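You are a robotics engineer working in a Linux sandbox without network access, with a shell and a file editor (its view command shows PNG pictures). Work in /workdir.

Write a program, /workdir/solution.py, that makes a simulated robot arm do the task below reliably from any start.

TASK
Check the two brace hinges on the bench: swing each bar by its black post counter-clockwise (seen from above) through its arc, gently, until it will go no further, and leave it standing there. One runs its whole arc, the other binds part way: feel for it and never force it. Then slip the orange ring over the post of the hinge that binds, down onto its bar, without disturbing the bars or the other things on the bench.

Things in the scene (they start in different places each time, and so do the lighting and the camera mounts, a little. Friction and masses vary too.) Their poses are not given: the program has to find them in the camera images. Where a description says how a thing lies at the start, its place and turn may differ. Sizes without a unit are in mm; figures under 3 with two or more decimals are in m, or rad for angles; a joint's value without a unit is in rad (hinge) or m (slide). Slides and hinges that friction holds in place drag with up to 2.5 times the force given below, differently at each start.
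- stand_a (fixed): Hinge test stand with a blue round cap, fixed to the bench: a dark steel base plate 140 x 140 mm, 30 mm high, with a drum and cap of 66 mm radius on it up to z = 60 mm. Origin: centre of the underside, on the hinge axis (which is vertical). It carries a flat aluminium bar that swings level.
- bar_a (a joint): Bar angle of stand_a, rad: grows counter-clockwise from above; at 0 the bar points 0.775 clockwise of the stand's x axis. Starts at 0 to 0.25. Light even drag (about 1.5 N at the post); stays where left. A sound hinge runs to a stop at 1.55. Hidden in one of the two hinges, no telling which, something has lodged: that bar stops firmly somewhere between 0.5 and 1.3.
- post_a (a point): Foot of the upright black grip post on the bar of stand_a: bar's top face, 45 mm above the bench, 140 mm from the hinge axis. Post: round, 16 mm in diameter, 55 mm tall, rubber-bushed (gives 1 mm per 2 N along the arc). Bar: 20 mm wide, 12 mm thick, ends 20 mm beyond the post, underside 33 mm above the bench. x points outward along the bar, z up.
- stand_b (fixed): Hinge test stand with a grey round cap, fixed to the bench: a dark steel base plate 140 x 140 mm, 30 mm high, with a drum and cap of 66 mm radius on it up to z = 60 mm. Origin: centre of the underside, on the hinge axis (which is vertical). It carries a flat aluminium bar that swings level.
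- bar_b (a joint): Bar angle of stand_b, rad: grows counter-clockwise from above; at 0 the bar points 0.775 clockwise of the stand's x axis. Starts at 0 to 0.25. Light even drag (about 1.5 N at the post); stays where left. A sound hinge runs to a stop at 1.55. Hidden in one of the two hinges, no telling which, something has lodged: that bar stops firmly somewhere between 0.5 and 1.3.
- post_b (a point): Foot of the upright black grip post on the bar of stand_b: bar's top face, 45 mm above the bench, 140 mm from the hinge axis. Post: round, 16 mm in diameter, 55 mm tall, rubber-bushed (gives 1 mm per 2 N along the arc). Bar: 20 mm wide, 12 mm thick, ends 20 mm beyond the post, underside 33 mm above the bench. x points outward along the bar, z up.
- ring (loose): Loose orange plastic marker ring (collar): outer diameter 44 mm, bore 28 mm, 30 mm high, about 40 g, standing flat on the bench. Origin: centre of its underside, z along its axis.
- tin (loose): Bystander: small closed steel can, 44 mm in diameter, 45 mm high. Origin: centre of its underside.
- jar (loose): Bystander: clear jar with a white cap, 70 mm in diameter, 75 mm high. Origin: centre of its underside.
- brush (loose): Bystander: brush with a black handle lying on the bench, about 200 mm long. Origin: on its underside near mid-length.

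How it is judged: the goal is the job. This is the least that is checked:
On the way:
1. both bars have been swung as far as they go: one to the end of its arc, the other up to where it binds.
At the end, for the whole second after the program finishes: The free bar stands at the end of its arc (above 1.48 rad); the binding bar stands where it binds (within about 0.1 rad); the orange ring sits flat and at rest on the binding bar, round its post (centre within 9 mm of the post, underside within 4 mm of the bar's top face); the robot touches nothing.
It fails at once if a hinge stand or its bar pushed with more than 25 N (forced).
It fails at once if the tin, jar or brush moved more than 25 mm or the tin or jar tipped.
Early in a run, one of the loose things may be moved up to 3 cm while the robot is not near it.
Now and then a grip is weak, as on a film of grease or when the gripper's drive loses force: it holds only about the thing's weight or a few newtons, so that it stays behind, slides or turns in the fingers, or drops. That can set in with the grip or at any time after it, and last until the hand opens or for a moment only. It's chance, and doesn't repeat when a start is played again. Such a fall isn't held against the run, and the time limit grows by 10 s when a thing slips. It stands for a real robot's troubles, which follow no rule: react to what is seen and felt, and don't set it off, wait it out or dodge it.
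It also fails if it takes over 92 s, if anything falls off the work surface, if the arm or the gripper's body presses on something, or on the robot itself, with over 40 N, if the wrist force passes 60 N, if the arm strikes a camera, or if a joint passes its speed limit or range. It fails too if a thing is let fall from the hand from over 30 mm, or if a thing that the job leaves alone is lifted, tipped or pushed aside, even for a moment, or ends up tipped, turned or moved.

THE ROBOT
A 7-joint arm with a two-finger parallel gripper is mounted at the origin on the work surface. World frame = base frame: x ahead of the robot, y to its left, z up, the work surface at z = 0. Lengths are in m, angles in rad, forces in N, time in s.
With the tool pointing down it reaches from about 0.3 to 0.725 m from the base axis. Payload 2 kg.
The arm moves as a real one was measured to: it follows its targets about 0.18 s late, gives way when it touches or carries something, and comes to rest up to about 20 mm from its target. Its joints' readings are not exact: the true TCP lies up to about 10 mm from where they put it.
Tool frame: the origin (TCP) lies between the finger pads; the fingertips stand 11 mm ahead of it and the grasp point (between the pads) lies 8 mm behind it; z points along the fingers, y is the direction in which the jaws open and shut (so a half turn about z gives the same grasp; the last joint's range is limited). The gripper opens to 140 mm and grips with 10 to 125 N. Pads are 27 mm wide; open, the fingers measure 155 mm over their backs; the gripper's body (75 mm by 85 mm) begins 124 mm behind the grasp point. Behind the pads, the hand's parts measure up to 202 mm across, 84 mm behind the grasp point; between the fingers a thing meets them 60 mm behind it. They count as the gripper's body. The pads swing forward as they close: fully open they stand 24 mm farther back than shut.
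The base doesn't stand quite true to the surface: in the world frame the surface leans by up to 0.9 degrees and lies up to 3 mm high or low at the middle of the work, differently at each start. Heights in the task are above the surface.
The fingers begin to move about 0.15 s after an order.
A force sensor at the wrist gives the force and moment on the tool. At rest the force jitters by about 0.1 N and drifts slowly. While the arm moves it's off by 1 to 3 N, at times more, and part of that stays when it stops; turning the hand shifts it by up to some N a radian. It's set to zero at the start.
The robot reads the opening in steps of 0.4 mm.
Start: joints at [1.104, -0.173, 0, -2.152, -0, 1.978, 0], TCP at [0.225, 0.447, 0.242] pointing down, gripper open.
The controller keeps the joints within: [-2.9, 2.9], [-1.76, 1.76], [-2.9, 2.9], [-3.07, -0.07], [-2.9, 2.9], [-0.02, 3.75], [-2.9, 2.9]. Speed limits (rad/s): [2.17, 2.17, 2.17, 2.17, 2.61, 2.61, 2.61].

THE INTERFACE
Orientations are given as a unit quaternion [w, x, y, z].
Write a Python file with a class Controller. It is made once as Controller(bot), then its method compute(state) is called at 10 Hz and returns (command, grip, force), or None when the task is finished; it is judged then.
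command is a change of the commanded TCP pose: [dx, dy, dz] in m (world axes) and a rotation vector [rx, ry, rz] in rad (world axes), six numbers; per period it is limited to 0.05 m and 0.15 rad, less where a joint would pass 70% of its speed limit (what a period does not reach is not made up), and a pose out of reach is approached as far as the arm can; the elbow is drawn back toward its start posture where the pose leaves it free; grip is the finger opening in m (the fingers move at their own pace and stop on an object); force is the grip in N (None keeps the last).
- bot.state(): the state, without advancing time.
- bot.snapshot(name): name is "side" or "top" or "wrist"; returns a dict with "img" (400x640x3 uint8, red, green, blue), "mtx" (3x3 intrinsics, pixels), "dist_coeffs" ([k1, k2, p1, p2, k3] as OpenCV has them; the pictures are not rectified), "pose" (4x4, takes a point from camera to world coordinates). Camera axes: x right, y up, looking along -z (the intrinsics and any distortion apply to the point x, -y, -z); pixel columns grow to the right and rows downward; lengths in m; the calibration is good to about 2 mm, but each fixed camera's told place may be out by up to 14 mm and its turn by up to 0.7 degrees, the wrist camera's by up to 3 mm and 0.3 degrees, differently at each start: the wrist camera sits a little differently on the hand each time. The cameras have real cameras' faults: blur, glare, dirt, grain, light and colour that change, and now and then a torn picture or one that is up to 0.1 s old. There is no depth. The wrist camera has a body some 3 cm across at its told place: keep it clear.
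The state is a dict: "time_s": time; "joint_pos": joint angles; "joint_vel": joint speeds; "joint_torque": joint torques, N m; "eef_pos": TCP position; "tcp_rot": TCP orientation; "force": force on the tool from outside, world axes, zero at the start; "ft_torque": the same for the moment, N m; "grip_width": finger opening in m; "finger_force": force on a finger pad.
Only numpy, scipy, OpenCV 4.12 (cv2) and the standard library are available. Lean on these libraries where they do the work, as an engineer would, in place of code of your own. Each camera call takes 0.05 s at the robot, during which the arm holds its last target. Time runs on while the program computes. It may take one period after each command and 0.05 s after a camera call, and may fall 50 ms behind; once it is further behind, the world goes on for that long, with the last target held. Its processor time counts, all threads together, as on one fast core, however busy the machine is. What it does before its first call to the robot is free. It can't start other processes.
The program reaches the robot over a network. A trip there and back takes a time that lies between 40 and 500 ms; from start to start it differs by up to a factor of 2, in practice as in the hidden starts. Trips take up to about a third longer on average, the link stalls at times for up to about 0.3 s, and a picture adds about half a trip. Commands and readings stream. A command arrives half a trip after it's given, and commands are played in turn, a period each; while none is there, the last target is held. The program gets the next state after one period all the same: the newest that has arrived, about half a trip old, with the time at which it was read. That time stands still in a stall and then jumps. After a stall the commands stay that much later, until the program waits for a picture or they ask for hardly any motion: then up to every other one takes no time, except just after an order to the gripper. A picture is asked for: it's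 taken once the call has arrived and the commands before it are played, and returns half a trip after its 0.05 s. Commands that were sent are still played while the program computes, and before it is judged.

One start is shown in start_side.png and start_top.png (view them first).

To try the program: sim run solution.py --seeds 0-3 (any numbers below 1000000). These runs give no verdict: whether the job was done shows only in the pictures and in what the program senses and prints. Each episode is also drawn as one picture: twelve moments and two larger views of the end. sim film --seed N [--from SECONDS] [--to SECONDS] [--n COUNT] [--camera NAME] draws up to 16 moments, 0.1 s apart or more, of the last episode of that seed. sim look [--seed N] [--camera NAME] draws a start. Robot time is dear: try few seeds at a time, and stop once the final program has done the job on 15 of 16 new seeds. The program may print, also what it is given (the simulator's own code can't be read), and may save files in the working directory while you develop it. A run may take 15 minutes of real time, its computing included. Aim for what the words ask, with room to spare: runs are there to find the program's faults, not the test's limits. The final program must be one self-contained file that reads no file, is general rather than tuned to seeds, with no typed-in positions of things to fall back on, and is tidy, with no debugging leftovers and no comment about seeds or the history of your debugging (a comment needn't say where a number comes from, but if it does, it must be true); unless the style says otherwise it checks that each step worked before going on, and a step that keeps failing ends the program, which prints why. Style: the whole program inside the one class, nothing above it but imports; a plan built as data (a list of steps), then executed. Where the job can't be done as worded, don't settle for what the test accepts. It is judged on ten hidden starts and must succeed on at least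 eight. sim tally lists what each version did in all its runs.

View /workdir/start_side.png

View /workdir/start_top.png

```bash
cd /workdir; ls -la; sim --help; nproc; python3 -c "import cv2,scipy,numpy;print(cv2.__version__,scipy.__version__,numpy.__version__)"; pip list 2>/dev/null
```

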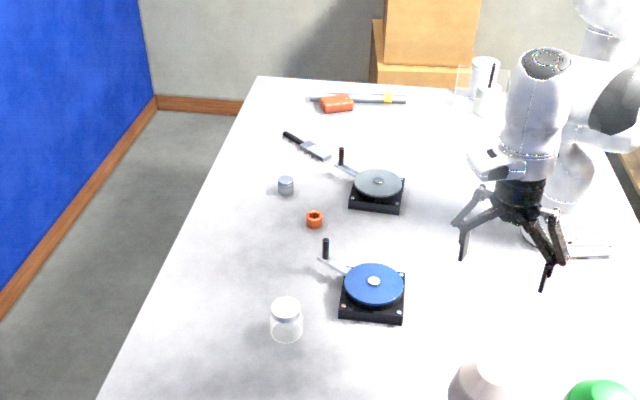

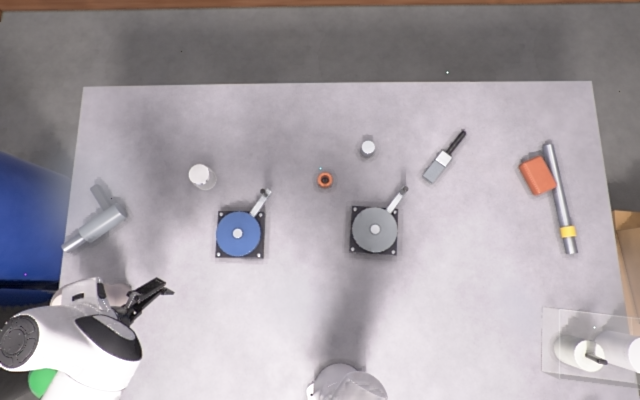

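```text
total 512
drwxr-xr-x  3 agent agent   4096 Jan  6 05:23 .
drwxr-xr-x 23 root  root    4096 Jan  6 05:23 ..
drwxr-xr-x  2 agent agent   4096 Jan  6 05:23 pics
-rw-r--r--  1 agent agent 262188 Jan  1  1970 start_side.png
-rw-r--r--  1 agent agent 242445 Jan  1  1970 start_top.png
usage: sim [-h] {run,look,film,tally} ...

positional arguments:
  {run,look,film,tally}

options:
  -h, --help            show this help message and exit
4
4.12.0 1.16.1 2.3.5
```

```bash
cd /workdir; for c in run look film tally; do sim $c --help; done; for s in 1 2 3 4 5 6; do sim look --seed $s; done; ls pics
```

```text
usage: sim run [-h] [--seeds SEEDS] [--film] program

positional arguments:
  program

options:
  -h, --help     show this help message and exit
  --seeds SEEDS
  --film
usage: sim look [-h] [--seed SEED] [--camera CAMERA]

options:
  -h, --help       show this help message and exit
  --seed SEED
  --camera CAMERA
usage: sim film [-h] [--seed SEED] [--from START] [--to STOP] [--n N]
                [--camera CAMERA]

options:
  -h, --help       show this help message and exit
  --seed SEED
  --from START
  --to STOP
  --n N
  --camera CAMERA
usage: sim tally [-h] [program]

positional arguments:
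  program

options:
  -h, --help  show this help message and exit
picture: /workdir/pics/look_1.png
picture: /workdir/pics/look_2.png
picture: /workdir/pics/look_3.png
picture: /workdir/pics/look_4.png
picture: /workdir/pics/look_5.png
picture: /workdir/pics/look_6.png
look_1.png
look_2.png
look_3.png
look_4.png
look_5.png
look_6.png
```

```bash
cd /workdir; python3 -c "
import cv2,numpy as np
a=[cv2.imread(f'pics/look_{i}.png') for i in range(1,7)]
print(a[0].shape)
cv2.imwrite('m.png',np.vstack([np.hstack(a[i:i+2]) for i in (0,2,4)]))"
```

View /workdir/m.png

```text
(400, 640, 3)
```

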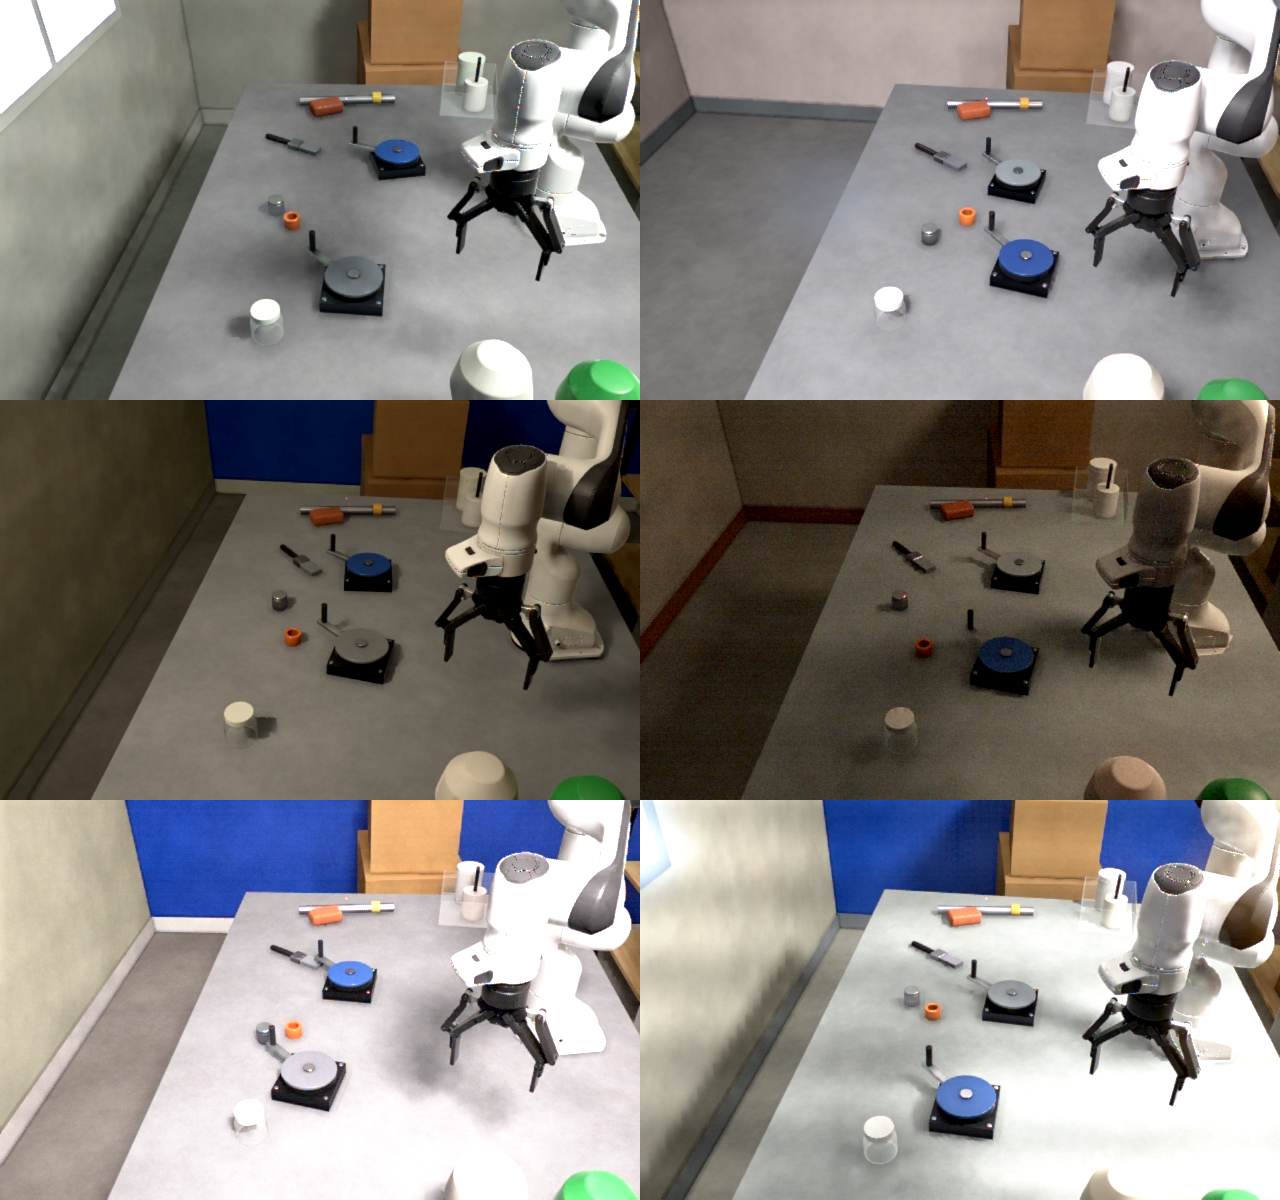

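```bash
cd /workdir; mkdir -p top; for s in 1 2 3 4 5 6 7 8 9 10 11; do sim look --seed $s --camera top; done; sim look --seed 1 --camera wrist; ls pics
```

```text
picture: /workdir/pics/look_7.png
picture: /workdir/pics/look_8.png
picture: /workdir/pics/look_9.png
picture: /workdir/pics/look_10.png
picture: /workdir/pics/look_11.png
picture: /workdir/pics/look_12.png
picture: /workdir/pics/look_13.png
picture: /workdir/pics/look_14.png
picture: /workdir/pics/look_15.png
picture: /workdir/pics/look_16.png
picture: /workdir/pics/look_17.png
picture: /workdir/pics/look_18.png
look_1.png
look_10.png
look_11.png
look_12.png
look_13.png
look_14.png
look_15.png
look_16.png
look_17.png
look_18.png
look_2.png
look_3.png
look_4.png
look_5.png
look_6.png
look_7.png
look_8.png
look_9.png
```

```bash
cd /workdir; python3 -c "
import cv2,numpy as np
a=[cv2.imread(f'pics/look_{i}.png') for i in range(7,19)]
cv2.imwrite('m.png',np.vstack([np.hstack(a[i:i+3]) for i in (0,3,6,9)]))"
```

View /workdir/m.png

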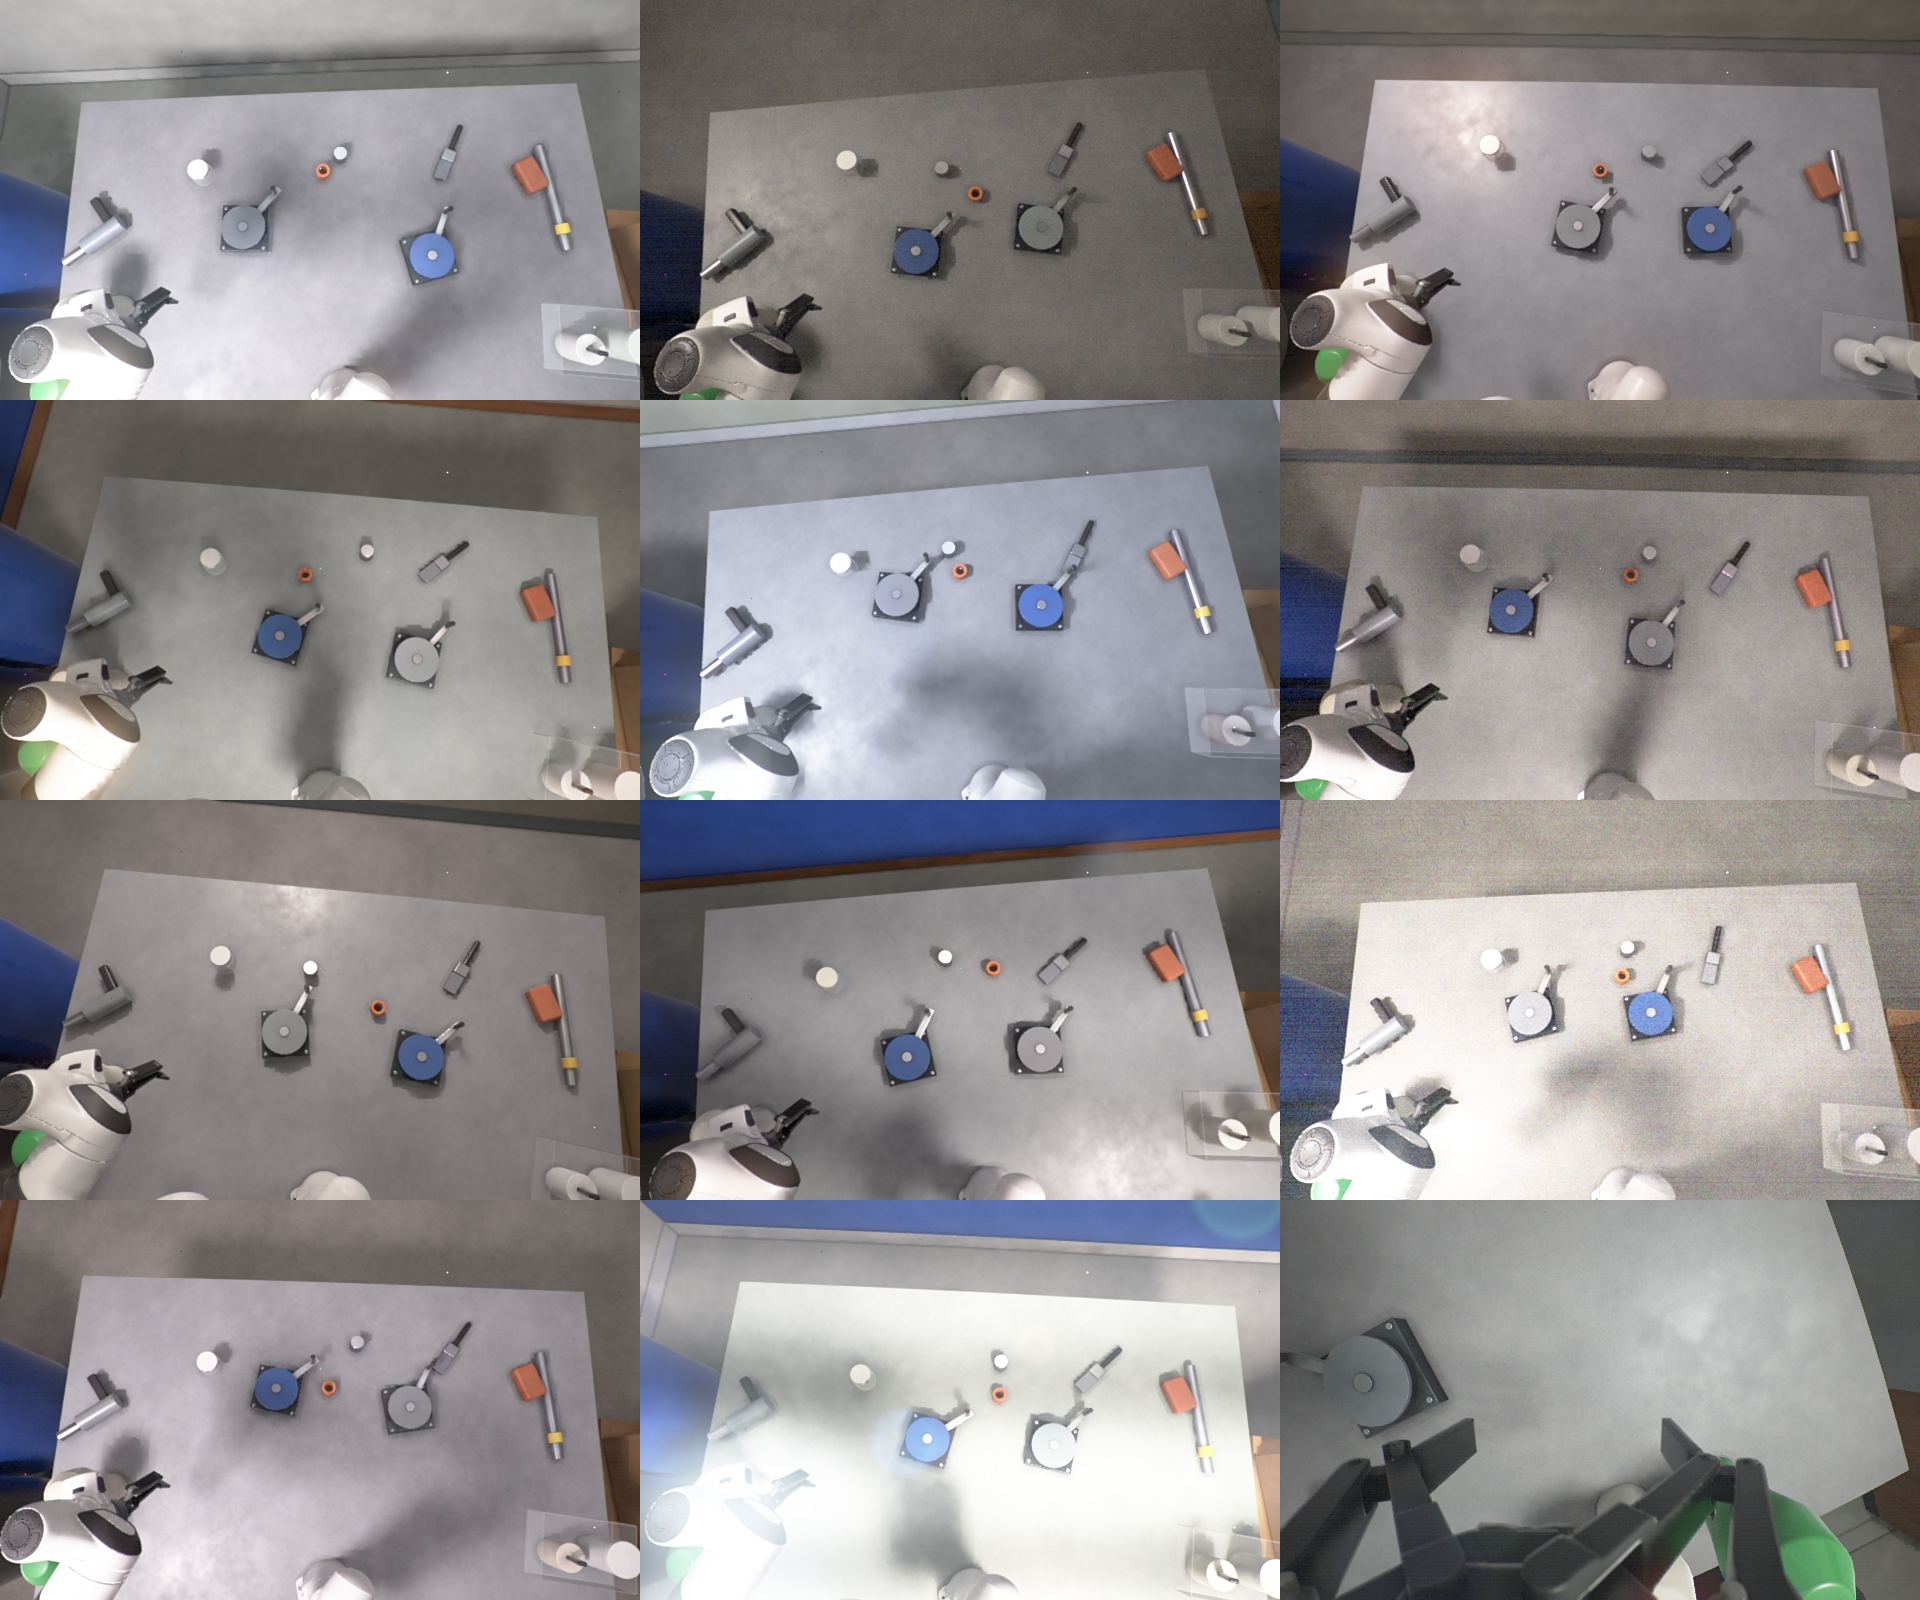

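```bash
cd /workdir; mkdir -p data; cat > probe.py <<'E'
import numpy as np, pickle, time, os
from scipy.spatial.transform import Rotation as R
class Controller:
    def __init__(s,bot):
        s.bot=bot; s.log=[]; s.pics=[]; s.g=s.run(); s.grip=0.14
        s.name='data/p%d.pkl'%(time.time()*1000%1e9)
    def compute(s,st):
        s.st=st
        try: c=next(s.g)
        except StopIteration:
            pickle.dump((s.log,s.pics),open(s.name,'wb')); print(s.name); return None
        s.log.append((st,np.array(c),s.p.copy()))
        return c,s.grip,20
    def snap(s,n):
        t=s.bot.state()['time_s']; p=s.bot.snapshot(n); p['name']=n; p['st']=s.bot.state(); p['t0']=t; s.pics.append(p)
        print(n,t,p['st']['time_s'],s.st['time_s'])
    def go(s,p,yaw,T,w=8):
        r=R.from_euler('z',yaw)*R.from_euler('x',np.pi)
        d=np.r_[np.array(p)-s.p,(r*s.r.inv()).as_rotvec()]
        n=int(T*10); u=np.linspace(0,1,n+1); u=u*u*(3-2*u)
        for k in np.diff(u):
            s.p=s.p+d[:3]*k; yield d*k
        s.r=r
        for i in range(w): yield np.zeros(6)
        print('err',(s.st['eef_pos']-s.p).round(4),(R.from_quat(np.roll(s.st['tcp_rot'],-1))*r.inv()).as_rotvec().round(4),s.st['force'].round(2),np.round(s.st['joint_pos'],2))
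    def run(s):
        print(s.st)
        s.p=np.array(s.st['eef_pos']); s.r=R.from_quat(np.roll(s.st['tcp_rot'],-1))
        for n in('top','side','wrist'): s.snap(n)
        s.grip=0
        yield from s.go([.5,.17,.22],0,2); s.snap('wrist')
        yield from s.go([.55,.17,.14],0,1); s.snap('wrist')
        yield from s.go([.5,-.17,.22],0,2); s.snap('wrist')
        s.grip=.065
        yield from s.go([.55,-.17,.14],0,1); s.snap('wrist')
        yield from s.go([.58,0,.14],.7,1.5); s.snap('wrist');s.snap('side')
E
sim run probe.py --seeds 9
```

```text
seed 9: ran (14.01 s)
  peaks (forces smoothed over 0.04 s; joint_speed as a share of its limit): {'wrist_N': 0.98, 'joint_speed': 0.18}
  printed:
    {'time_s': 0.0, 'joint_pos': array([ 1.10400609e+00, -1.66217317e-01,  7.88941380e-06, -2.15098392e+00,
           -4.75829239e-06,  1.97851891e+00,  1.00562448e-06]), 'joint_vel': array([-5.73266810e-04, -2.34880909e-04,  3.12044379e-05, -1.83487288e-03,
           -4.79728466e-04,  9.00246543e-04,  2.16361378e-04]), 'joint_torque': array([ -0.24454772, -26.39339599,  -0.31290658,  24.46676069,
             0.63050815,   2.6645717 ,  -0.08165678]), 'eef_pos': array([0.22487575, 0.44624549, 0.2389538 ]), 'tcp_rot': array([ 0.00164055,  0.85146942,  0.52439496, -0.00265838]), 'force': array([0., 0., 0.]), 'ft_torque': array([ 0.00128684,  0.00380412, -0.00022136]), 'finger_force': 0.0, 'grip_width': 0.13994399999999999}
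    top 0.0 0.0917 0.0
    side 0.0917 0.2083 0.0
    wrist 0.2083 0.325 0.0
    err [-0.0038 -0.0053 -0.002 ] [-0.0148  0.001   0.0214] [-1.26 -1.05 -0.06] [ 0.56 -0.09 -0.23 -2.11 -0.04  2.02  0.33]
    wrist 3.1333 3.2917 3.1333
    err [-0.0039 -0.0042 -0.0024] [-0.0185  0.0014 -0.0089] [-1.1  -1.41 -0.05] [ 0.43  0.14 -0.13 -2.06  0.    2.19  0.31]
    wrist 5.0917 5.2167 5.0917
    err [ 0.005   0.0009 -0.0048] [-0.0023 -0.0184 -0.013 ] [-1.38 -1.23 -0.15] [-0.07 -0.08 -0.25 -2.12 -0.02  2.06 -0.3 ]
    wrist 8.0083 8.1333 8.0083
    err [-0.0056 -0.0004 -0.0026] [-0.0096  0.0107 -0.0052] [-1.57 -1.38 -0.12] [-0.18  0.14 -0.12 -2.06  0.01  2.19 -0.3 ]
    wrist 9.9417 10.075 9.9417
    err [-0.0053  0.0029 -0.0015] [ 0.0135  0.0032 -0.0173] [-0.22 -1.    0.01] [-0.07  0.14  0.07 -2.04  0.    2.19 -0.68]
    wrist 12.3667 12.5417 12.3667
    side 12.5417 12.6833 12.3667
    data/p213210581.pkl
seed 9 drawn, picture: /workdir/pics/film_1_9.png
1 run
```

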